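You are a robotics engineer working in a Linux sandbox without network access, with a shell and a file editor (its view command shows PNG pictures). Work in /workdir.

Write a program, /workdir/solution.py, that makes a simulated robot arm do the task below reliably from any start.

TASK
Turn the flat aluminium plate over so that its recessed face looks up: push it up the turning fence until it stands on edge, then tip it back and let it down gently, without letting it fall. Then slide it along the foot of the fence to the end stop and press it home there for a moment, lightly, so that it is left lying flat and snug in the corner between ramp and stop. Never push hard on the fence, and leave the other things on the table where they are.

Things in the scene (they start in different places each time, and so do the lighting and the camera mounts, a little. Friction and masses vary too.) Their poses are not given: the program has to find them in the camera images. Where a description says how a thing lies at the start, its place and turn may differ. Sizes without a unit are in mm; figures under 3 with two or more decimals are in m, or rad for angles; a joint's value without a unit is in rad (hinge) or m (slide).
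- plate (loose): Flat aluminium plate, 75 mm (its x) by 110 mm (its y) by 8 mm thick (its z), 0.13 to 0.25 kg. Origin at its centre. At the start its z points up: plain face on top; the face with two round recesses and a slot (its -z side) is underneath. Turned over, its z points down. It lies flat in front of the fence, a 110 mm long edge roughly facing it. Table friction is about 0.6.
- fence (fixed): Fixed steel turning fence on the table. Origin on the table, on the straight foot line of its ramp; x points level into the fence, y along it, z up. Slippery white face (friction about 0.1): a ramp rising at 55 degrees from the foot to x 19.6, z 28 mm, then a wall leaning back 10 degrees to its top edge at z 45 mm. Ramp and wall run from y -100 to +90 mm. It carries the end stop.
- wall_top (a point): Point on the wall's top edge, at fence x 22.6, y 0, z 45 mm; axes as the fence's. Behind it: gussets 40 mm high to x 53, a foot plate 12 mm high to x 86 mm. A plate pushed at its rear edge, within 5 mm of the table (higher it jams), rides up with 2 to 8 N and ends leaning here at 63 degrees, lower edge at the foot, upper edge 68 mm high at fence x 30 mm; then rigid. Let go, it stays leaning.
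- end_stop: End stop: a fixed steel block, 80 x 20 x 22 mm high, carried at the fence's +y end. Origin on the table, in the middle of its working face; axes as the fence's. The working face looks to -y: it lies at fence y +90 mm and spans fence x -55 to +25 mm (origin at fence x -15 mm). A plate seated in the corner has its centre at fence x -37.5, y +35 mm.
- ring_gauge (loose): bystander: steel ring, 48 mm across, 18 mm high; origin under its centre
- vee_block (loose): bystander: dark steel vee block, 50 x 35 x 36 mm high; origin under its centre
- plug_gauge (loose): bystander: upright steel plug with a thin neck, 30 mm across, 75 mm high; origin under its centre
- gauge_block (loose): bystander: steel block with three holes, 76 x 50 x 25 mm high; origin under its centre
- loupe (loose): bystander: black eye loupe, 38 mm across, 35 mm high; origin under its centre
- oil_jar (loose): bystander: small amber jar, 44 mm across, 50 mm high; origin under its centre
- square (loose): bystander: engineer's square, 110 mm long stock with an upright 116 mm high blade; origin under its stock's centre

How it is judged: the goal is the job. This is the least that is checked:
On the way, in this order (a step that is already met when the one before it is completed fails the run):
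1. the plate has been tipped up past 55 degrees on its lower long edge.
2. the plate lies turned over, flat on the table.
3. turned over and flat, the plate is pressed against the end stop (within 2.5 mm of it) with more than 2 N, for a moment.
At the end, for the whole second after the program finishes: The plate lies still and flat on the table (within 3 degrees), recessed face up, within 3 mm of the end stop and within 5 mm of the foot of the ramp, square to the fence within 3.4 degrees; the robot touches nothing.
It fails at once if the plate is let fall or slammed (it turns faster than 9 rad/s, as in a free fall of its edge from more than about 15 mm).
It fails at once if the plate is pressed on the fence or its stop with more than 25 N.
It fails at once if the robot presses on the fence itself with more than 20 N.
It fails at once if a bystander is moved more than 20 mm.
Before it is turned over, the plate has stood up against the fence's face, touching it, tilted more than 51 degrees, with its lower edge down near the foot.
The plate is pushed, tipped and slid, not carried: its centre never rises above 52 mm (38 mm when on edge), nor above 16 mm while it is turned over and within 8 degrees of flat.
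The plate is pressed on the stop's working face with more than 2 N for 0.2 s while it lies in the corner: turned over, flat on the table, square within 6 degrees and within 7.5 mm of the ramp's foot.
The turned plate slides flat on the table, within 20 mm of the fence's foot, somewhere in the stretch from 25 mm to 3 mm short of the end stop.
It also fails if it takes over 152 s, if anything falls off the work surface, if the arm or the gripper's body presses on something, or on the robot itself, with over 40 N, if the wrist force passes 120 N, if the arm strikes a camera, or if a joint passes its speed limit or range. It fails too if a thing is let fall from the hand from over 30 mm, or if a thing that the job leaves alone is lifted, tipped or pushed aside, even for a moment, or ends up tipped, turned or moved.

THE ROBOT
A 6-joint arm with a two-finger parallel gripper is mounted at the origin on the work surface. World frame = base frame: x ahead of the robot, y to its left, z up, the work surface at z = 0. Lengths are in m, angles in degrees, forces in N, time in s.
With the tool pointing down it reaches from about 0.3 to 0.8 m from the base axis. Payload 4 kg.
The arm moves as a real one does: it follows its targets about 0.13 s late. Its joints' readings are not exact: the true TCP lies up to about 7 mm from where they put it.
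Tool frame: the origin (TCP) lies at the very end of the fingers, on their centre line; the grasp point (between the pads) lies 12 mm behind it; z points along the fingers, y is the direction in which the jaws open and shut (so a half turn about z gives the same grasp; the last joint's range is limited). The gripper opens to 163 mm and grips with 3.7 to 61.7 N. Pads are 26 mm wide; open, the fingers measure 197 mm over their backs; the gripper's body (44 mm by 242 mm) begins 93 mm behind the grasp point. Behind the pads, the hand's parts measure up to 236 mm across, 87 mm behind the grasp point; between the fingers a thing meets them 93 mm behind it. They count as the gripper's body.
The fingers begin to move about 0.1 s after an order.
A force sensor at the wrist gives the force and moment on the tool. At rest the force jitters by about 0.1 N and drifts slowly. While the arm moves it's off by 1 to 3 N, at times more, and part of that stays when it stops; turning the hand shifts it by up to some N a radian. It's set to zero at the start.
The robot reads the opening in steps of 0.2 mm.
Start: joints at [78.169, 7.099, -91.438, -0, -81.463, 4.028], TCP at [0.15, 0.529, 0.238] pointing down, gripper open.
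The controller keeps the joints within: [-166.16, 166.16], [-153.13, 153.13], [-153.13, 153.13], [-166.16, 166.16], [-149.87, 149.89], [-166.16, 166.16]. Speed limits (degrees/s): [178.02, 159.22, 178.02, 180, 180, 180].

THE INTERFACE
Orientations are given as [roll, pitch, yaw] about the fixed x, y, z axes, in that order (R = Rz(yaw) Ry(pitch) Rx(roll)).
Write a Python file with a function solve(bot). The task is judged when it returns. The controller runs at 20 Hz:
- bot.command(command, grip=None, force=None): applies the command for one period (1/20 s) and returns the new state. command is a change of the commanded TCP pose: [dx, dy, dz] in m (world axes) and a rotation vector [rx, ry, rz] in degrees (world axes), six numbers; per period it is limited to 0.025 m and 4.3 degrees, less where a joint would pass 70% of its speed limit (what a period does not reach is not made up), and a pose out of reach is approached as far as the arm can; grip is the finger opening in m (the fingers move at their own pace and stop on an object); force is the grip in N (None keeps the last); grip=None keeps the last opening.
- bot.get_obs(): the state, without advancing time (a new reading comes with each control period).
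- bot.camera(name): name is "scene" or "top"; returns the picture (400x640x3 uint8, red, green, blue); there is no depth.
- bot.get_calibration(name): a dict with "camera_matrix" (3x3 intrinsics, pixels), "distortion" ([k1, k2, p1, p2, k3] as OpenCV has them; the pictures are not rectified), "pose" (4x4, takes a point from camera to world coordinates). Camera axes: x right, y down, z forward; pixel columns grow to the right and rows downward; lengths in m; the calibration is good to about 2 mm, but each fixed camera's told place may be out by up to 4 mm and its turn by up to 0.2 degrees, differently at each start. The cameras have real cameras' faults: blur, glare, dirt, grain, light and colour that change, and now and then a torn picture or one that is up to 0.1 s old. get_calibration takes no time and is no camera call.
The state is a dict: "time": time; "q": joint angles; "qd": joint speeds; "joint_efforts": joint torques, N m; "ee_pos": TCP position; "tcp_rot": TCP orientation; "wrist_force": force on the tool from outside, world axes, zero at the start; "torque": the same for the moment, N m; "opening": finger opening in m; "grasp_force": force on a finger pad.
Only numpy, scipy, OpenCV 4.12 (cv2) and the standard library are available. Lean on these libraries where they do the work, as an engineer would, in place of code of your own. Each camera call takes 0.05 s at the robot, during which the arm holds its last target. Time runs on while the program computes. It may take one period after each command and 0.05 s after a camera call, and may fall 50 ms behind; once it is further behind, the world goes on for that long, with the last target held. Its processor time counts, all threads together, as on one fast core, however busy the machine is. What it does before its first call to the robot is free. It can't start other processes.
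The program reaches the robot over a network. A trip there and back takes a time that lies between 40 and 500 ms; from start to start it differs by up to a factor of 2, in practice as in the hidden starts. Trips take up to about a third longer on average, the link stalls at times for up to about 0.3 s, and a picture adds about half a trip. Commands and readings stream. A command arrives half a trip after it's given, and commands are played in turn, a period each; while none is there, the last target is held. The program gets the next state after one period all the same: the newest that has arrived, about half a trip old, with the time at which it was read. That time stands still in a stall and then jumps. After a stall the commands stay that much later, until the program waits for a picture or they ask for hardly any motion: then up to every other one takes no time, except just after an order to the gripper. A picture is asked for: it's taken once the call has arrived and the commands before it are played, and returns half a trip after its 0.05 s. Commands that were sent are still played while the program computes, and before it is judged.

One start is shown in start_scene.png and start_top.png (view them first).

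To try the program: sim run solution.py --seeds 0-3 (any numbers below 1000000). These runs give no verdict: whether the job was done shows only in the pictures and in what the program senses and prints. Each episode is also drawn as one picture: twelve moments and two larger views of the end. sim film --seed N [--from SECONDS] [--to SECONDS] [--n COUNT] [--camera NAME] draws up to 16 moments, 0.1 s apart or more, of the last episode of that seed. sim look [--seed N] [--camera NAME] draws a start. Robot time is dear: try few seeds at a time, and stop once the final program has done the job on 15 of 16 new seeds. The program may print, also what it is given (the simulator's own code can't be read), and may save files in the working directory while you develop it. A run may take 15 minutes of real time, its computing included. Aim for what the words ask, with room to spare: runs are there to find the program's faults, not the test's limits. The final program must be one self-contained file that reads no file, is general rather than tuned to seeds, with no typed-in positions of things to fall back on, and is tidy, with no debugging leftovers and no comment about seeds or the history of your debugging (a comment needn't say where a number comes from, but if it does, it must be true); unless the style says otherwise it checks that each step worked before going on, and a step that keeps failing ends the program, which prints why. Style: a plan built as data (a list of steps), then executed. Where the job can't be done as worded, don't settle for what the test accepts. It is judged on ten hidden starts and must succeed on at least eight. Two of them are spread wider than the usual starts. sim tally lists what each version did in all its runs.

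View /workdir/start_scene.png

View /workdir/start_top.png

```bash
cd /workdir; ls -la; sim --help; sim run --help; sim film --help; sim look --help; nproc
```

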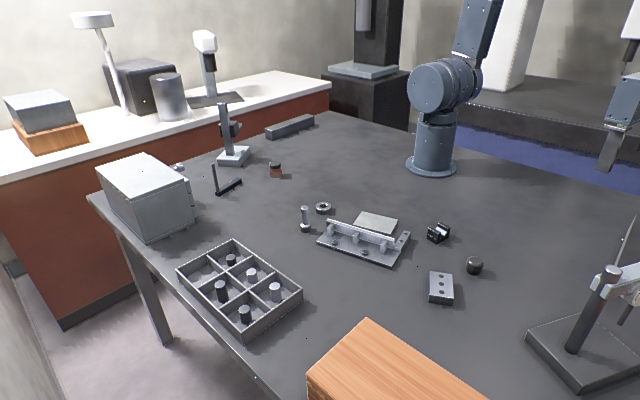

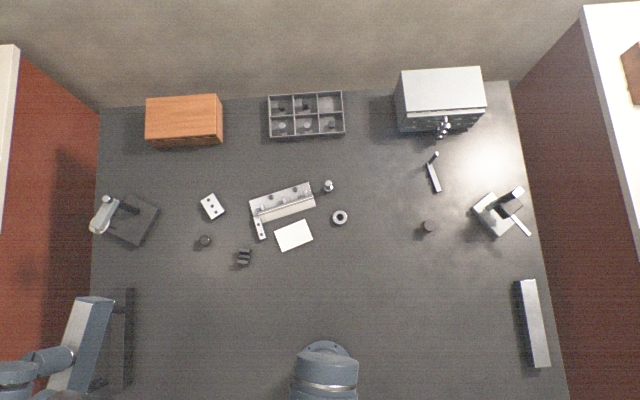

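```text
total 728
drwxr-xr-x  3 agent agent   4096 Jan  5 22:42 .
drwxr-xr-x 23 root  root    4096 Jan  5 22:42 ..
drwxr-xr-x  2 agent agent   4096 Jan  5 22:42 pics
-rw-r--r--  1 agent agent 328534 Jan  1  1970 start_scene.png
-rw-r--r--  1 agent agent 401083 Jan  1  1970 start_top.png
usage: sim [-h] {run,look,film,tally} ...

positional arguments:
  {run,look,film,tally}

options:
  -h, --help            show this help message and exit
usage: sim run [-h] [--seeds SEEDS] [--film] program

positional arguments:
  program

options:
  -h, --help     show this help message and exit
  --seeds SEEDS
  --film
usage: sim film [-h] [--seed SEED] [--from START] [--to STOP] [--n N]
                [--camera CAMERA]

options:
  -h, --help       show this help message and exit
  --seed SEED
  --from START
  --to STOP
  --n N
  --camera CAMERA
usage: sim look [-h] [--seed SEED] [--camera CAMERA]

options:
  -h, --help       show this help message and exit
  --seed SEED
  --camera CAMERA
4
```

```bash
cd /workdir; ls -la . pics; sim tally; mkdir -p data; cat > grab.py <<'E'
import numpy as np, pickle, time
def solve(bot):
    d={'cal':{n:bot.get_calibration(n) for n in('top','scene')},'obs':bot.get_obs()}
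    for n in('top','scene'):
        d[n]=[bot.camera(n) for i in range(5)]
    print(bot.get_obs()); print(d['cal'])
    pickle.dump(d,open('/workdir/data/g_%d.pkl'%(abs(d['cal']['top']['pose'][0][3])*1e7),'wb'))
E
sim run grab.py --seeds 0-3; ls -la data pics; sim look --seed 5 --camera top
```

```text
.:
total 728
drwxr-xr-x  3 agent agent   4096 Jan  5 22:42 .
drwxr-xr-x 23 root  root    4096 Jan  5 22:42 ..
drwxr-xr-x  2 agent agent   4096 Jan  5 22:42 pics
-rw-r--r--  1 agent agent 328534 Jan  1  1970 start_scene.png
-rw-r--r--  1 agent agent 401083 Jan  1  1970 start_top.png

pics:
total 8
drwxr-xr-x 2 agent agent 4096 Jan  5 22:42 .
drwxr-xr-x 3 agent agent 4096 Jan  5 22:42 ..
no runs yet
seed 0: ran (10.11 s)
  peaks (forces smoothed over 0.04 s; joint_speed as a share of its limit): {'wrist_N': 0.03, 'joint_speed': 0.0}
  printed:
    {'time': 8.55, 'q': array([ 7.81686483e+01,  7.09573114e+00, -9.14397911e+01,  2.67066550e-03,
           -8.14634117e+01,  4.02796898e+00]), 'qd': array([ 0.08330482,  0.04017021, -0.06754413, -0.02425089,  0.01261685,
           -0.01572105]), 'joint_efforts': array([ 4.29337901e-03, -3.83436477e+01,  3.04223707e+01, -8.36168540e-01,
            2.33194749e-02,  5.49608570e-03]), 'ee_pos': array([0.15026815, 0.5290478 , 0.23850785]), 'tcp_rot': array([-1.79997291e+02, -8.77915615e-04,  7.41402829e+01]), 'wrist_force': array([-0.07641688, -0.02661008, -0.14911751]), 'torque': array([-0.01604817,  0.00190038, -0.00631973]), 'grasp_force': 0.0, 'opening': 0.16326200000000002}
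    {'top': {'camera_matrix': array([[390.7 ,   0.  , 324.14],
           [  0.  , 390.15, 202.49],
           [  0.  ,   0.  ,   1.  ]]), 'distortion': array([-0.05513,  0.06234, -0.00062,  0.00087, -0.02063]), 'pose': array([[-0.02225491, -0.97689694,  0.21254904,  0.25076065],
           [-0.99975009,  0.02219603, -0.00266345, -0.04695018],
           [-0.00211583, -0.2125552 , -0.97714677,  1.2779088 ],
           [ 0.        ,  0.        ,  0.        ,  1.        ]])}, 'scene': {'camera_matrix': array([[363.08333333,   0.        , 323.55      ],
           [  0.        , 362.63333333, 200.54166667],
           [  0.        ,   0.        ,   1.        ]]), 'distortion': array([-0.05472,  0.05893, -0.00073,  0.0007 , -0.01938]), 'pose': array([[-0.6950196 ,  0.40455259, -0.59437779,  1.11291369],
           [ 0.71895689,  0.39907394, -0.56907028,  0.54870848],
           [ 0.00698183, -0.822847  , -0.56822008,  0.63119883],
           [ 0.        ,  0.        ,  0.        ,  1.        ]])}}
seed 1: ran (9.65 s)
  peaks (forces smoothed over 0.04 s; joint_speed as a share of its limit): {'wrist_N': 0.03, 'joint_speed': 0.0}
  printed:
    {'time': 8.0917, 'q': array([ 7.81684831e+01,  7.09559403e+00, -9.14399154e+01,  2.66341576e-03,
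           -8.14632306e+01,  4.02797736e+00]), 'qd': array([ 0.00989158,  0.08138973, -0.03040041,  0.06137035,  0.0589665 ,
           -0.05532754]), 'joint_efforts': array([ 1.17993345e-03, -3.83490616e+01,  3.04119026e+01, -8.37367187e-01,
            8.33947333e-03, -3.82645916e-03]), 'ee_pos': array([0.15026978, 0.52904767, 0.23850808]), 'tcp_rot': array([-1.79997284e+02, -1.07191030e-03,  7.41401104e+01]), 'wrist_force': array([-0.11815185,  0.0172498 ,  0.14890139]), 'torque': array([0.0116118 , 0.00160471, 0.00628042]), 'grasp_force': 0.0, 'opening': 0.16326200000000002}
    {'top': {'camera_matrix': array([[390.7 ,   0.  , 324.14],
           [  0.  , 390.15, 202.49],
           [  0.  ,   0.  ,   1.  ]]), 'distortion': array([-0.05513,  0.06234, -0.00062,  0.00087, -0.02063]), 'pose': array([[-3.81571703e-02, -9.74894922e-01,  2.19371650e-01,
             2.35728180e-01],
           [-9.99236642e-01,  3.90652530e-02, -1.98411593e-04,
            -3.71326031e-02],
           [-8.37637858e-03, -2.19211762e-01, -9.75641348e-01,
             1.30055619e+00],
           [ 0.00000000e+00,  0.00000000e+00,  0.00000000e+00,
             1.00000000e+00]])}, 'scene': {'camera_matrix': array([[363.08333333,   0.        , 323.55      ],
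           [  0.        , 362.63333333, 200.54166667],
           [  0.        ,   0.        ,   1.        ]]), 'distortion': array([-0.05472,  0.05893, -0.00073,  0.0007 , -0.01938]), 'pose': array([[-0.67348258,  0.40694725, -0.61710222,  1.11484188],
           [ 0.73917512,  0.37801459, -0.55742722,  0.52671052],
           [ 0.00643017, -0.83156413, -0.55539153,  0.59473968],
           [ 0.        ,  0.        ,  0.        ,  1.        ]])}}
seed 2: ran (9.96 s)
  peaks (forces smoothed over 0.04 s; joint_speed as a share of its limit): {'wrist_N': 0.03, 'joint_speed': 0.0}
  printed:
    {'time': 8.3667, 'q': array([ 7.81686644e+01,  7.09560573e+00, -9.14398726e+01,  2.75182921e-03,
           -8.14633376e+01,  4.02790809e+00]), 'qd': array([ 0.0679497 ,  0.00965268, -0.04695596,  0.01769221, -0.04561629,
            0.06045747]), 'joint_efforts': array([ 2.38555916e-03, -3.83414743e+01,  3.04227821e+01, -8.31539353e-01,
            1.96307061e-02,  3.45653666e-03]), 'ee_pos': array([0.15026752, 0.52904791, 0.23850826]), 'tcp_rot': array([-1.79997202e+02, -9.89949712e-04,  7.41403478e+01]), 'wrist_force': array([0.05729714, 0.07875181, 0.21695141]), 'torque': array([-0.00091978, -0.00629498,  0.0063711 ]), 'grasp_force': 0.0, 'opening': 0.16326200000000002}
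    {'top': {'camera_matrix': array([[390.7 ,   0.  , 324.14],
           [  0.  , 390.15, 202.49],
           [  0.  ,   0.  ,   1.  ]]), 'distortion': array([-0.05513,  0.06234, -0.00062,  0.00087, -0.02063]), 'pose': array([[-0.09264058, -0.97224686,  0.21483429,  0.24540429],
           [-0.99569507,  0.08980608, -0.02293901, -0.01922083],
           [ 0.00300896, -0.21603452, -0.97638109,  1.30363109],
           [ 0.        ,  0.        ,  0.        ,  1.        ]])}, 'scene': {'camera_matrix': array([[363.08333333,   0.        , 323.55      ],
           [  0.        , 362.63333333, 200.54166667],
           [  0.        ,   0.        ,   1.        ]]), 'distortion': array([-0.05472,  0.05893, -0.00073,  0.0007 , -0.01938]), 'pose': array([[-0.69024805,  0.41439098, -0.59315913,  1.1328629 ],
           [ 0.72323586,  0.37010642, -0.58305328,  0.55325394],
           [-0.02208003, -0.83144534, -0.55516765,  0.61895102],
           [ 0.        ,  0.        ,  0.        ,  1.        ]])}}
seed 3: ran (9.26 s)
  peaks (forces smoothed over 0.04 s; joint_speed as a share of its limit): {'wrist_N': 0.03, 'joint_speed': 0.0}
  printed:
    {'time': 7.7, 'q': array([ 7.81685331e+01,  7.09562635e+00, -9.14399792e+01,  2.74727350e-03,
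           -8.14631881e+01,  4.02791684e+00]), 'qd': array([ 0.01269427, -0.01084666,  0.04431352,  0.03988541, -0.03925815,
            0.04546531]), 'joint_efforts': array([-4.42737953e-03, -3.83471276e+01,  3.04208054e+01, -8.36825133e-01,
            1.38828181e-02,  1.51910723e-03]), 'ee_pos': array([0.15026878, 0.52904765, 0.23850713]), 'tcp_rot': array([-1.79997205e+02, -1.01254844e-03,  7.41402084e+01]), 'wrist_force': array([-0.16220027, -0.11772754,  0.00691458]), 'torque': array([-0.00024313, -0.00037563,  0.0103674 ]), 'grasp_force': 0.0, 'opening': 0.16326200000000002}
    {'top': {'camera_matrix': array([[390.7 ,   0.  , 324.14],
           [  0.  , 390.15, 202.49],
           [  0.  ,   0.  ,   1.  ]]), 'distortion': array([-0.05513,  0.06234, -0.00062,  0.00087, -0.02063]), 'pose': array([[ 0.022945  , -0.98187012,  0.18816106,  0.25866673],
           [-0.99971922, -0.02142081,  0.0101302 , -0.0361436 ],
           [-0.00591597, -0.18834067, -0.98208594,  1.30496335],
           [ 0.        ,  0.        ,  0.        ,  1.        ]])}, 'scene': {'camera_matrix': array([[363.08333333,   0.        , 323.55      ],
           [  0.        , 362.63333333, 200.54166667],
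           [  0.        ,   0.        ,   1.        ]]), 'distortion': array([-0.05472,  0.05893, -0.00073,  0.0007 , -0.01938]), 'pose': array([[-0.68667861,  0.41179034, -0.59908364,  1.13143597],
           [ 0.72693219,  0.3816024 , -0.57091961,  0.53736152],
           [-0.00648743, -0.82753146, -0.56138186,  0.62008113],
           [ 0.        ,  0.        ,  0.        ,  1.        ]])}}
4 run
data:
total 30024
drwxr-xr-x 2 agent agent    4096 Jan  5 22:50 .
drwxr-xr-x 4 agent agent    4096 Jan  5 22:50 ..
-rw-r--r-- 1 agent agent 7681977 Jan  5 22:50 g_2357281.pkl
-rw-r--r-- 1 agent agent 7681977 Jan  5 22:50 g_2454042.pkl
-rw-r--r-- 1 agent agent 7681977 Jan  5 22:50 g_2507606.pkl
-rw-r--r-- 1 agent agent 7681977 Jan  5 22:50 g_2586667.pkl

pics:
total 8
drwxr-xr-x 2 agent agent 4096 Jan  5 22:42 .
drwxr-xr-x 4 agent agent 4096 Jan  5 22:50 ..
picture: /workdir/pics/look_1.png
```

```bash
cd /workdir; cat > v.py <<'E'
import numpy as np,cv2,pickle,glob
rows=[]
for f in sorted(glob.glob('data/g_*.pkl')):
    d=pickle.load(open(f,'rb'));r=[]
    for n in('top','scene'):
        c=d['cal'][n];T=np.linalg.inv(c['pose'])
        p=cv2.projectPoints(np.array([[.5,.05,0.]]),cv2.Rodrigues(T[:3,:3])[0],T[:3,3],c['camera_matrix'],c['distortion'])[0].ravel().astype(int)
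        im=np.median(d[n],0).astype(np.uint8)[p[1]-55:p[1]+55,p[0]-80:p[0]+80,::-1]
        r.append(cv2.resize(im,None,fx=5,fy=5,interpolation=cv2.INTER_CUBIC))
    rows.append(np.hstack(r))
cv2.imwrite('a.png',np.vstack(rows[:2]));cv2.imwrite('b.png',np.vstack(rows[2:]))
E
python3 v.py
```

View /workdir/a.png

View /workdir/b.png

View /workdir/pics/look_1.png

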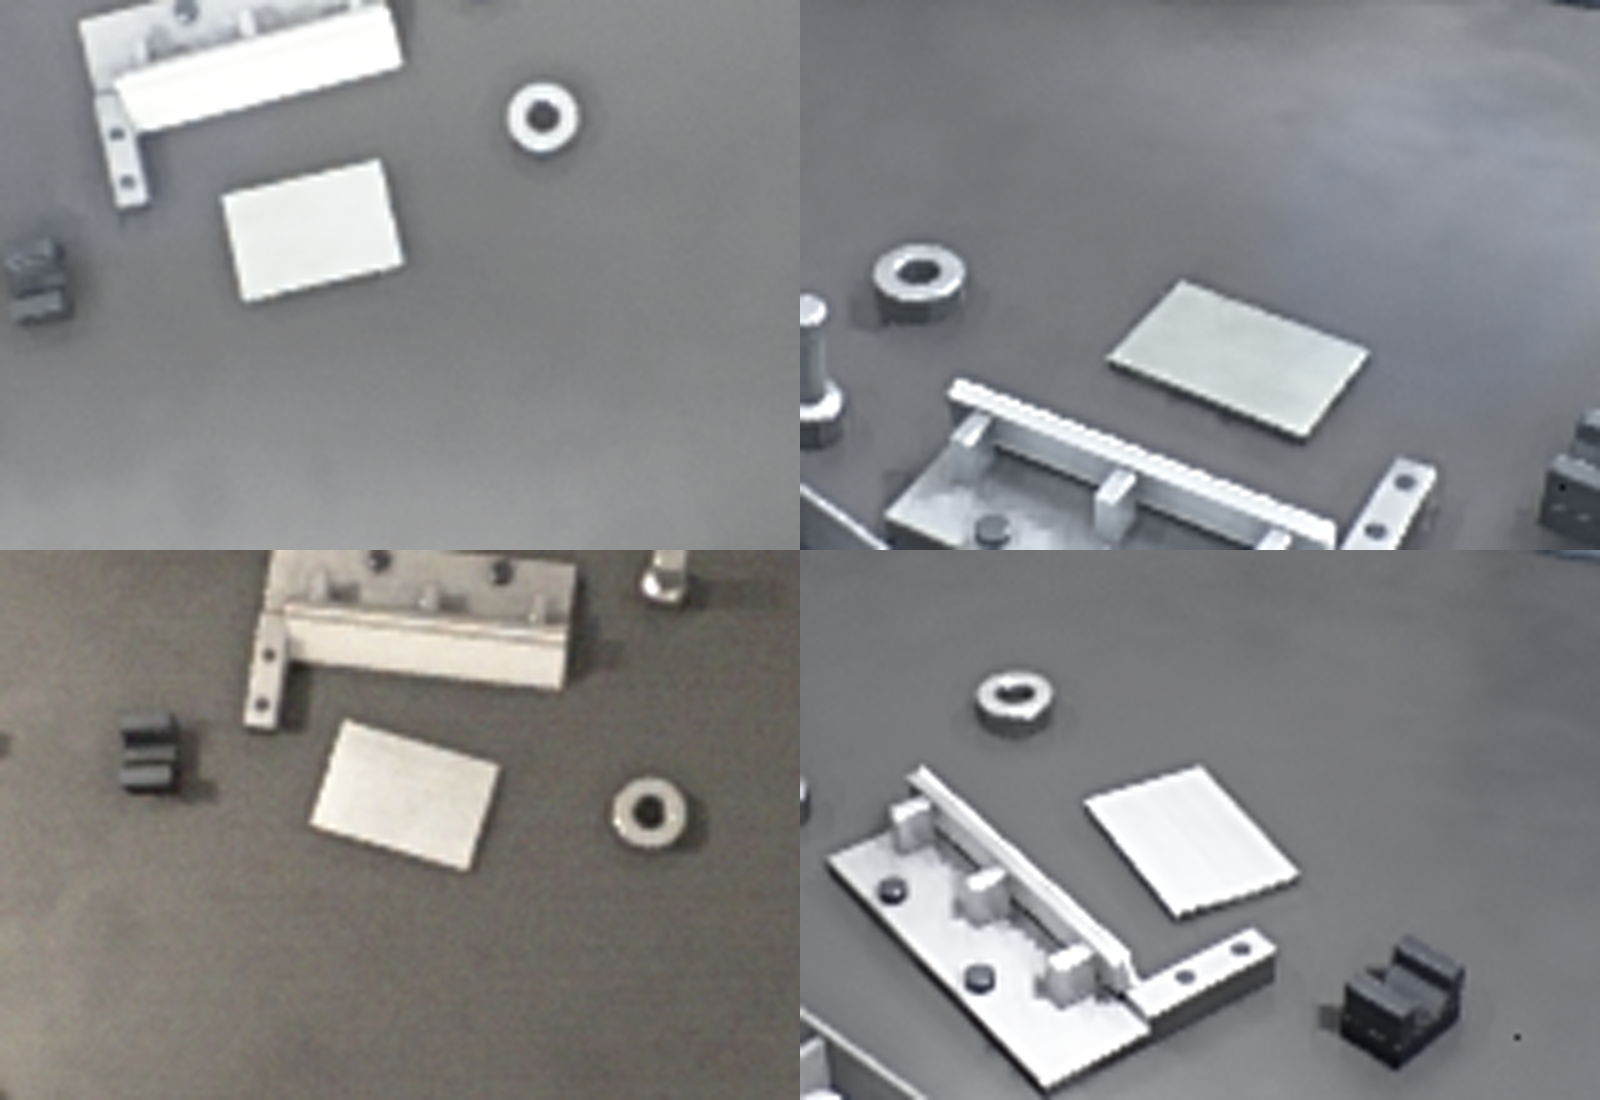

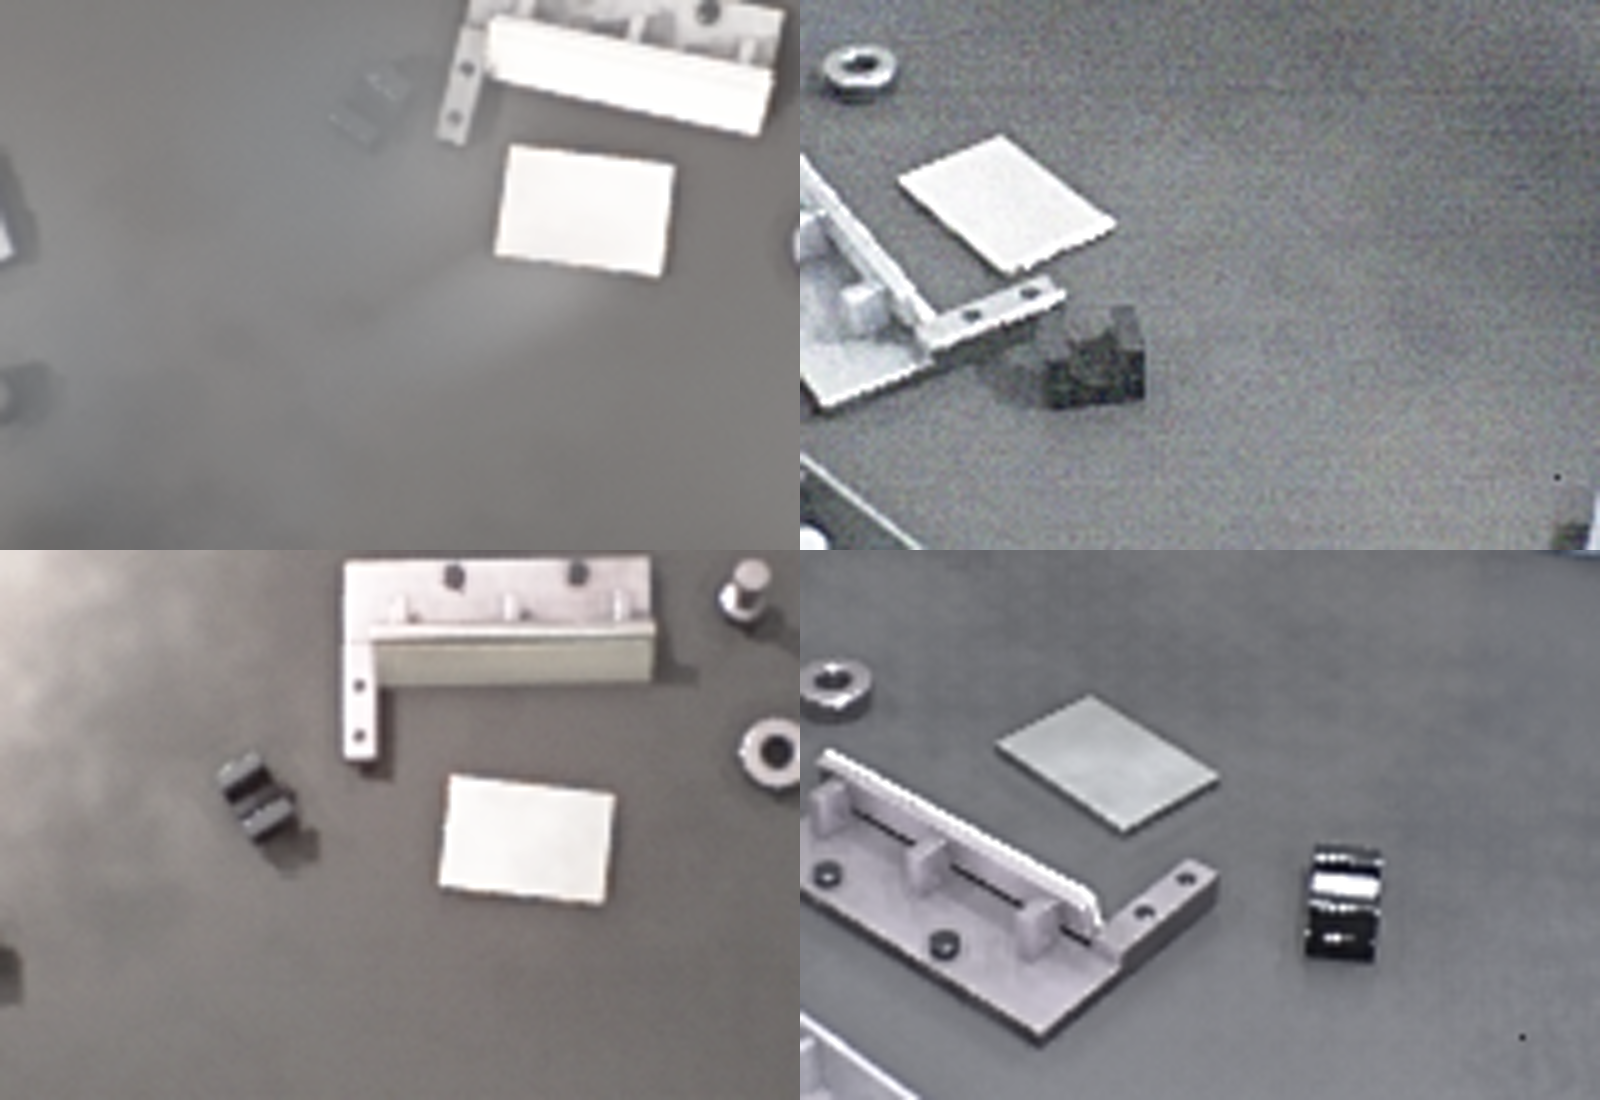

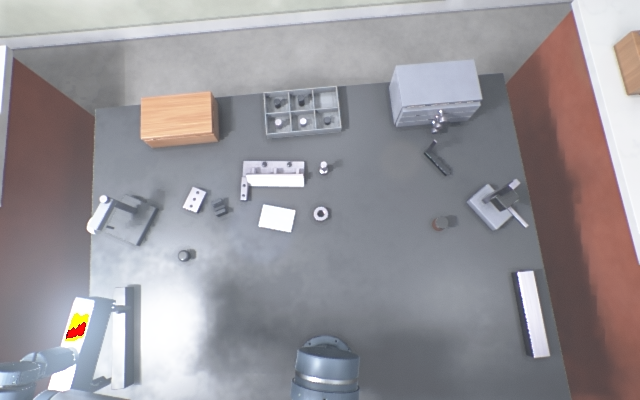

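```bash
cd /workdir; cat > probe.py <<'E'
import numpy as np, pickle
from scipy.spatial.transform import Rotation as R
def solve(bot):
    s=bot.get_obs(); P=s['ee_pos'].copy(); Y=[s['tcp_rot'][2]]; log=[]; pics=[]
    d={'cal':{n:bot.get_calibration(n) for n in('top','scene')}}
    for n in('top','scene'): d[n]=[bot.camera(n)]
    pickle.dump(d,open('/workdir/data/g_%d.pkl'%(abs(d['cal']['top']['pose'][0][3])*1e7),'wb'))
    def go(p,y,T,g=None):
        n=int(T*20); u=np.diff((1-np.cos(np.linspace(0,np.pi,n+1)))/2); dp=np.array(p)-P; dy=y-Y[0]
        for k in u:
            s=bot.command([*(dp*k),0,0,dy*k],grip=g); P[:]+=dp*k; log.append((P.copy(),s))
        Y[0]=y; return s
    go([.62,.30,.3],25,3,.06); go(P,25,.3); pics.append(bot.camera('scene'))
    go(P,25,1,0); pics.append(bot.camera('scene'))
    go(P,115,2,0); pics.append(bot.camera('scene'))
    go([.36,0,.1],0,3,.06); go([.36,0,.009],0,1.5); s=go(P,0,1); f0=s['wrist_force']
    for i in range(250):
        s=go(P-[0,0,.0001],0,.05)
        if s['wrist_force'][2]-f0[2]>3:break
    go(P,0,1.2); go(P+[0,0,.004],0,1.5);go(P,0,1)
    for p,s in log[-74-i-5::2]: print(round(s['time'],2),(p*1e3).round(2),(s['ee_pos']*1e3).round(2),s['wrist_force'].round(1))
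    print(s)
    pickle.dump((log,pics),open('/workdir/data/probe.pkl','wb'))
E
sim run probe.py --seeds 4; python3 -c "
import pickle,cv2,numpy as np
l,p=pickle.load(open('data/probe.pkl','rb'))
cv2.imwrite('a.png',np.hstack([cv2.resize(i[0:220,330:530,::-1],None,fx=3,fy=3,interpolation=cv2.INTER_CUBIC) for i in p]))"
```

View /workdir/a.png

```text
seed 4: ran (28.06 s)
  peaks (forces smoothed over 0.04 s; joint_speed as a share of its limit): {'wrist_N': 38.38, 'joint_speed': 0.39}
  printed:
    15.74 [360.   0.   9.] [3.6016e+02 5.0000e-02 9.4700e+00] [0.2 0.3 0.2]
    15.78 [360.   0.   9.] [3.6019e+02 5.0000e-02 9.4700e+00] [0.2 0.3 0.4]
    15.88 [360.    0.    8.9] [3.6021e+02 5.0000e-02 9.4700e+00] [0.1 0.1 0.4]
    16.09 [360.    0.    8.7] [3.6021e+02 5.0000e-02 9.4700e+00] [0.2 0.3 0.3]
    16.19 [360.    0.    8.5] [3.6021e+02 5.0000e-02 9.4700e+00] [0.2 0.2 0.3]
    16.29 [360.    0.    8.3] [3.6022e+02 5.0000e-02 9.4700e+00] [0.  0.2 0.3]
    16.38 [360.    0.    8.1] [3.6022e+02 5.0000e-02 9.4700e+00] [0.2 0.3 0.3]
    16.49 [360.    0.    7.9] [3.602e+02 5.000e-02 9.460e+00] [0.2 0.1 0.4]
    16.59 [360.    0.    7.7] [3.5997e+02 3.0000e-02 9.3100e+00] [0.3 0.1 0.1]
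    16.68 [360.    0.    7.5] [3.5998e+02 3.0000e-02 9.1800e+00] [0.3 0.2 0.3]
    16.77 [360.    0.    7.3] [3.5998e+02 3.0000e-02 8.9600e+00] [0.6 0.5 0.2]
    16.87 [360.    0.    7.1] [3.5997e+02 3.0000e-02 8.7300e+00] [0.2 0.5 0.3]
    16.99 [360.    0.    6.9] [3.6002e+02 3.0000e-02 8.5100e+00] [0.1 0.4 0.2]
    17.09 [360.    0.    6.7] [3.6008e+02 4.0000e-02 8.3500e+00] [0.2 0.5 0.2]
    17.19 [360.    0.    6.5] [3.6014e+02 5.0000e-02 8.1900e+00] [0.1 0.4 0.3]
    17.27 [360.    0.    6.3] [3.6016e+02 5.0000e-02 8.0300e+00] [0.1 0.1 0.4]
    17.36 [360.    0.    6.1] [3.5998e+02 3.0000e-02 7.7500e+00] [0.1 0.5 0.3]
    17.46 [360.    0.    5.9] [3.599e+02 2.000e-02 7.510e+00] [0.2 0.2 0.2]
    17.57 [360.    0.    5.7] [3.5994e+02 3.0000e-02 7.3800e+00] [0.2 0.6 0.3]
    17.64 [360.    0.    5.5] [3.6001e+02 3.0000e-02 7.2700e+00] [0.2 0.3 0.1]
    17.74 [360.    0.    5.3] [3.6007e+02 4.0000e-02 7.0600e+00] [0.6 0.5 0.2]
    17.79 [360.    0.    5.1] [3.6007e+02 4.0000e-02 6.9600e+00] [0.4 0.6 0.2]
    17.89 [360.    0.    4.9] [3.6013e+02 4.0000e-02 6.8000e+00] [0.3 0.8 0.2]
    18.09 [360.    0.    4.7] [3.5991e+02 2.0000e-02 6.2400e+00] [0.4 0.3 0.3]
    18.19 [360.    0.    4.5] [3.5993e+02 2.0000e-02 6.0800e+00] [0.4 0.3 0.2]
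    18.28 [360.    0.    4.3] [3.5999e+02 3.0000e-02 5.9500e+00] [ 0.4  0.3 -0.1]
    18.38 [360.    0.    4.1] [3.6003e+02 3.0000e-02 5.7700e+00] [0.4 0.2 0.1]
    18.48 [360.    0.    3.9] [3.6007e+02 4.0000e-02 5.6000e+00] [0.5 0.3 0. ]
    18.58 [360.    0.    3.7] [3.6009e+02 4.0000e-02 5.4900e+00] [0.3 0.2 0.2]
    18.68 [360.    0.    3.5] [3.6017e+02 5.0000e-02 5.3800e+00] [0.2 0.3 0.2]
    18.77 [360.    0.    3.3] [3.6005e+02 4.0000e-02 5.0400e+00] [0.3 0.2 0.1]
    18.82 [360.    0.    3.1] [3.5993e+02 2.0000e-02 4.8500e+00] [ 0.2  0.2 -0.2]
    18.93 [360.    0.    2.9] [3.5992e+02 2.0000e-02 4.5800e+00] [0.2 0.4 0.4]
    18.98 [360.    0.    2.7] [3.5995e+02 3.0000e-02 4.4500e+00] [0.3 0.1 0.3]
    19.08 [360.    0.    2.5] [3.5997e+02 3.0000e-02 4.2900e+00] [0.4 0.1 0.3]
    19.26 [360.    0.    2.3] [3.6008e+02 4.0000e-02 4.1700e+00] [0.2 0.2 0.1]
    19.36 [360.    0.    2.1] [3.6018e+02 5.0000e-02 3.9300e+00] [0.1 0.4 0.2]
    19.47 [360.    0.    1.9] [3.6011e+02 4.0000e-02 3.5800e+00] [0.1 0.3 0.1]
    19.57 [360.    0.    1.7] [3.5987e+02 2.0000e-02 3.2900e+00] [0.1 0.6 0.4]
    19.68 [360.    0.    1.5] [3.5996e+02 3.0000e-02 3.1900e+00] [0.4 0.4 0.4]
    19.78 [360.    0.    1.3] [3.6005e+02 3.0000e-02 2.9600e+00] [0.1 0.7 0.2]
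    19.89 [360.    0.    1.1] [3.6006e+02 4.0000e-02 2.6700e+00] [0.2 0.5 0.4]
    19.97 [360.    0.    0.9] [3.6008e+02 4.0000e-02 2.5300e+00] [0.1 0.7 0.3]
    20.07 [360.    0.    0.7] [3.6014e+02 5.0000e-02 2.4000e+00] [0.2 0.5 0.3]
    20.18 [360.    0.    0.5] [3.6002e+02 3.0000e-02 2.1300e+00] [0.4 0.5 0.4]
    20.26 [3.6e+02 0.0e+00 3.0e-01] [3.599e+02 2.000e-02 1.910e+00] [0.2 0.6 0.3]
    20.36 [3.6e+02 0.0e+00 1.0e-01] [3.5993e+02 2.0000e-02 1.7300e+00] [0.2 0.4 0.4]
    20.49 [ 3.6e+02  0.0e+00 -1.0e-01] [3.5999e+02 3.0000e-02 1.4900e+00] [0.1 0.6 0.3]
    20.58 [ 3.6e+02  0.0e+00 -3.0e-01] [3.6003e+02 3.0000e-02 1.3400e+00] [0.3 0.3 0.3]
    20.68 [360.    0.   -0.5] [3.6008e+02 4.0000e-02 1.1700e+00] [0.1 0.4 0.3]
    20.77 [360.    0.   -0.7] [3.6012e+02 4.0000e-02 1.0300e+00] [0.2 0.5 0.1]
    20.89 [360.    0.   -0.9] [3.6014e+02 5.0000e-02 8.7000e-01] [0.2 0.5 0.3]
    20.99 [360.    0.   -1.1] [3.6001e+02 3.0000e-02 6.5000e-01] [0.1 0.5 0.3]
    21.09 [360.    0.   -1.3] [3.5995e+02 2.0000e-02 3.4000e-01] [-0.   0.5  0.2]
    21.16 [360.    0.   -1.5] [3.5995e+02 2.0000e-02 1.3000e-01] [-0.2  0.5  0.5]
    21.26 [360.    0.   -1.7] [ 3.5995e+02  2.0000e-02 -1.2000e-01] [-0.2  0.7  0.3]
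    21.4 [360.    0.   -1.9] [ 3.6003e+02  3.0000e-02 -3.2000e-01] [-0.1  0.4  0.2]
    21.46 [360.    0.   -2.1] [ 3.6004e+02  3.0000e-02 -3.8000e-01] [-0.   0.5  0.3]
    21.56 [360.    0.   -2.3] [ 3.601e+02  4.000e-02 -4.600e-01] [-0.3  0.7  0.5]
    21.59 [360.    0.   -2.5] [ 3.6012e+02  4.0000e-02 -5.0000e-01] [-0.2  0.5  0.6]
    21.69 [360.    0.   -2.7] [ 3.6015e+02  5.0000e-02 -6.5000e-01] [-0.1  0.6  0.6]
    21.89 [360.    0.   -2.9] [ 3.5987e+02  2.0000e-02 -1.3300e+00] [-0.1  0.6  0.3]
    21.99 [360.    0.   -3.1] [ 3.5992e+02  2.0000e-02 -1.5300e+00] [-0.   0.7  0.6]
    22.06 [360.    0.   -3.3] [ 3.5997e+02  3.0000e-02 -1.6700e+00] [0.2 0.8 0.5]
    22.17 [360.    0.   -3.5] [ 3.6001e+02  3.0000e-02 -1.8900e+00] [0.2 0.7 0.4]
    22.27 [360.    0.   -3.7] [ 3.6006e+02  4.0000e-02 -2.0600e+00] [0.3 0.6 0.3]
    22.38 [360.    0.   -3.9] [ 3.6012e+02  4.0000e-02 -2.2600e+00] [0.6 0.6 0.4]
    22.49 [360.    0.   -4.1] [ 3.6015e+02  5.0000e-02 -2.4300e+00] [-0.2  0.9  2.4]
    22.59 [360.    0.   -4.2] [ 3.6016e+02  4.0000e-02 -2.4800e+00] [-1.1  1.2  9. ]
    22.63 [360.    0.   -4.2] [ 3.6015e+02  4.0000e-02 -2.4900e+00] [-1.6  1.3 10.9]
    22.73 [360.    0.   -4.2] [ 3.6016e+02  4.0000e-02 -2.5100e+00] [-2.2  1.6 15. ]
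    22.88 [360.    0.   -4.2] [ 3.6016e+02  4.0000e-02 -2.5400e+00] [-3.6  2.2 22.4]
    22.99 [360.    0.   -4.2] [ 3.6016e+02  3.0000e-02 -2.5600e+00] [-4.9  4.  28.9]
    23.08 [360.    0.   -4.2] [ 3.6016e+02  3.0000e-02 -2.5700e+00] [-6.   4.3 33.9]
    23.18 [360.    0.   -4.2] [ 3.6017e+02  3.0000e-02 -2.5900e+00] [-6.4  4.5 37.7]
    23.27 [360.    0.   -4.2] [ 3.6017e+02  3.0000e-02 -2.5900e+00] [-6.6  4.4 38.1]
    23.34 [360.    0.   -4.2] [ 3.6017e+02  3.0000e-02 -2.5900e+00] [-6.6  4.5 38. ]
    23.44 [360.    0.   -4.2] [ 3.6016e+02  3.0000e-02 -2.5900e+00] [-6.5  4.5 37.9]
    23.56 [360.    0.   -4.2] [ 3.6017e+02  3.0000e-02 -2.5900e+00] [-6.5  4.6 38. ]
    23.66 [360.    0.   -4.2] [ 3.6017e+02  3.0000e-02 -2.5900e+00] [-6.6  4.5 37.9]
    23.76 [360.     0.    -4.19] [ 3.6016e+02  3.0000e-02 -2.5900e+00] [-6.6  4.5 38. ]
    23.88 [360.    0.   -4.1] [ 3.6016e+02  3.0000e-02 -2.5900e+00] [-6.6  4.6 38. ]
    23.98 [360.     0.    -3.93] [ 3.6016e+02  3.0000e-02 -2.5900e+00] [-6.5  4.5 37.9]
    24.07 [360.     0.    -3.69] [ 3.6016e+02  3.0000e-02 -2.5900e+00] [-6.6  4.5 38. ]
    24.18 [360.     0.    -3.38] [ 3.6017e+02  3.0000e-02 -2.5900e+00] [-6.6  4.5 38.1]
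    24.29 [360.     0.    -3.01] [ 3.6016e+02  3.0000e-02 -2.5900e+00] [-6.5  4.4 37.9]
    24.38 [360.     0.    -2.62] [ 3.6016e+02  3.0000e-02 -2.5900e+00] [-6.6  4.6 38.1]
    24.48 [360.    0.   -2.2] [ 3.6016e+02  3.0000e-02 -2.5900e+00] [-6.5  4.5 38. ]
    24.57 [360.     0.    -1.78] [ 3.6017e+02  3.0000e-02 -2.5900e+00] [-6.5  4.6 38. ]
    24.69 [360.     0.    -1.39] [ 3.6016e+02  3.0000e-02 -2.5900e+00] [-6.5  4.6 38. ]
    24.79 [360.     0.    -1.02] [ 3.6016e+02  3.0000e-02 -2.5900e+00] [-6.4  4.5 38.1]
    24.89 [360.     0.    -0.71] [ 3.6017e+02  3.0000e-02 -2.5900e+00] [-6.6  4.6 38. ]
    24.99 [360.     0.    -0.47] [ 3.6017e+02  3.0000e-02 -2.5900e+00] [-6.5  4.4 37.9]
    25.07 [ 3.6e+02  0.0e+00 -3.0e-01] [ 3.6016e+02  3.0000e-02 -2.5900e+00] [-6.4  4.4 37.8]
    25.15 [ 3.6e+02  0.0e+00 -2.1e-01] [ 3.6016e+02  3.0000e-02 -2.5600e+00] [-5.2  3.9 29.3]
    25.26 [ 3.6e+02  0.0e+00 -2.0e-01] [ 3.6016e+02  3.0000e-02 -2.5200e+00] [-3.2  2.9 16.6]
    25.36 [ 3.6e+02  0.0e+00 -2.0e-01] [ 3.6016e+02  4.0000e-02 -2.4700e+00] [-1.4  2.   7.3]
    25.43 [ 3.6e+02  0.0e+00 -2.0e-01] [ 3.6015e+02  3.0000e-02 -2.4200e+00] [0.  1.1 1.4]
    25.54 [ 3.6e+02  0.0e+00 -2.0e-01] [ 3.5968e+02 -2.0000e-02 -2.0200e+00] [ 0.2  0.2 -0. ]
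    25.64 [ 3.6e+02  0.0e+00 -2.0e-01] [ 3.5968e+02 -2.0000e-02 -1.2900e+00] [ 0.3  0.6 -0.2]
    25.73 [ 3.6e+02  0.0e+00 -2.0e-01] [ 3.5975e+02 -1.0000e-02 -6.8000e-01] [-0.   0.6  0.1]
    25.84 [ 3.6e+02  0.0e+00 -2.0e-01] [ 3.5977e+02 -1.0000e-02 -3.0000e-01] [ 0.2  0.4 -0.1]
    25.94 [ 3.6e+02  0.0e+00 -2.0e-01] [ 3.597e+02 -2.000e-02 -2.300e-01] [0.6 0.5 0.3]
    26.07 [ 3.6e+02  0.0e+00 -2.0e-01] [ 3.5962e+02 -3.0000e-02 -2.3000e-01] [ 0.4  0.7 -0. ]
    26.19 [ 3.6e+02  0.0e+00 -2.0e-01] [ 3.5959e+02 -3.0000e-02 -2.3000e-01] [0.5 0.6 0.1]
    {'time': 26.1917, 'q': array([ 6.16159521e+00, -6.83775158e+00, -1.34961222e+02, -1.56365401e-03,
           -5.19172934e+01,  6.17025100e+00]), 'qd': array([-0.0531935 , -0.07435813,  0.14386915, -0.03257175, -0.05092793,
            0.04801273]), 'joint_efforts': array([  5.36617179, -23.38837947,  17.53857326,  -2.34124277,
            -1.26252603,  -0.09540343]), 'ee_pos': array([ 3.59586131e-01, -3.20982336e-05, -2.32174931e-04]), 'tcp_rot': array([ 1.79994396e+02,  4.03954509e-02, -7.69287194e-03]), 'wrist_force': array([0.45441845, 0.61987076, 0.14951408]), 'torque': array([ 0.02993877, -0.00569569, -0.00380155]), 'grasp_force': 0.0, 'opening': 0.059911000000000006}
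seed 4 drawn, picture: /workdir/pics/film_5_4.png
1 run
```

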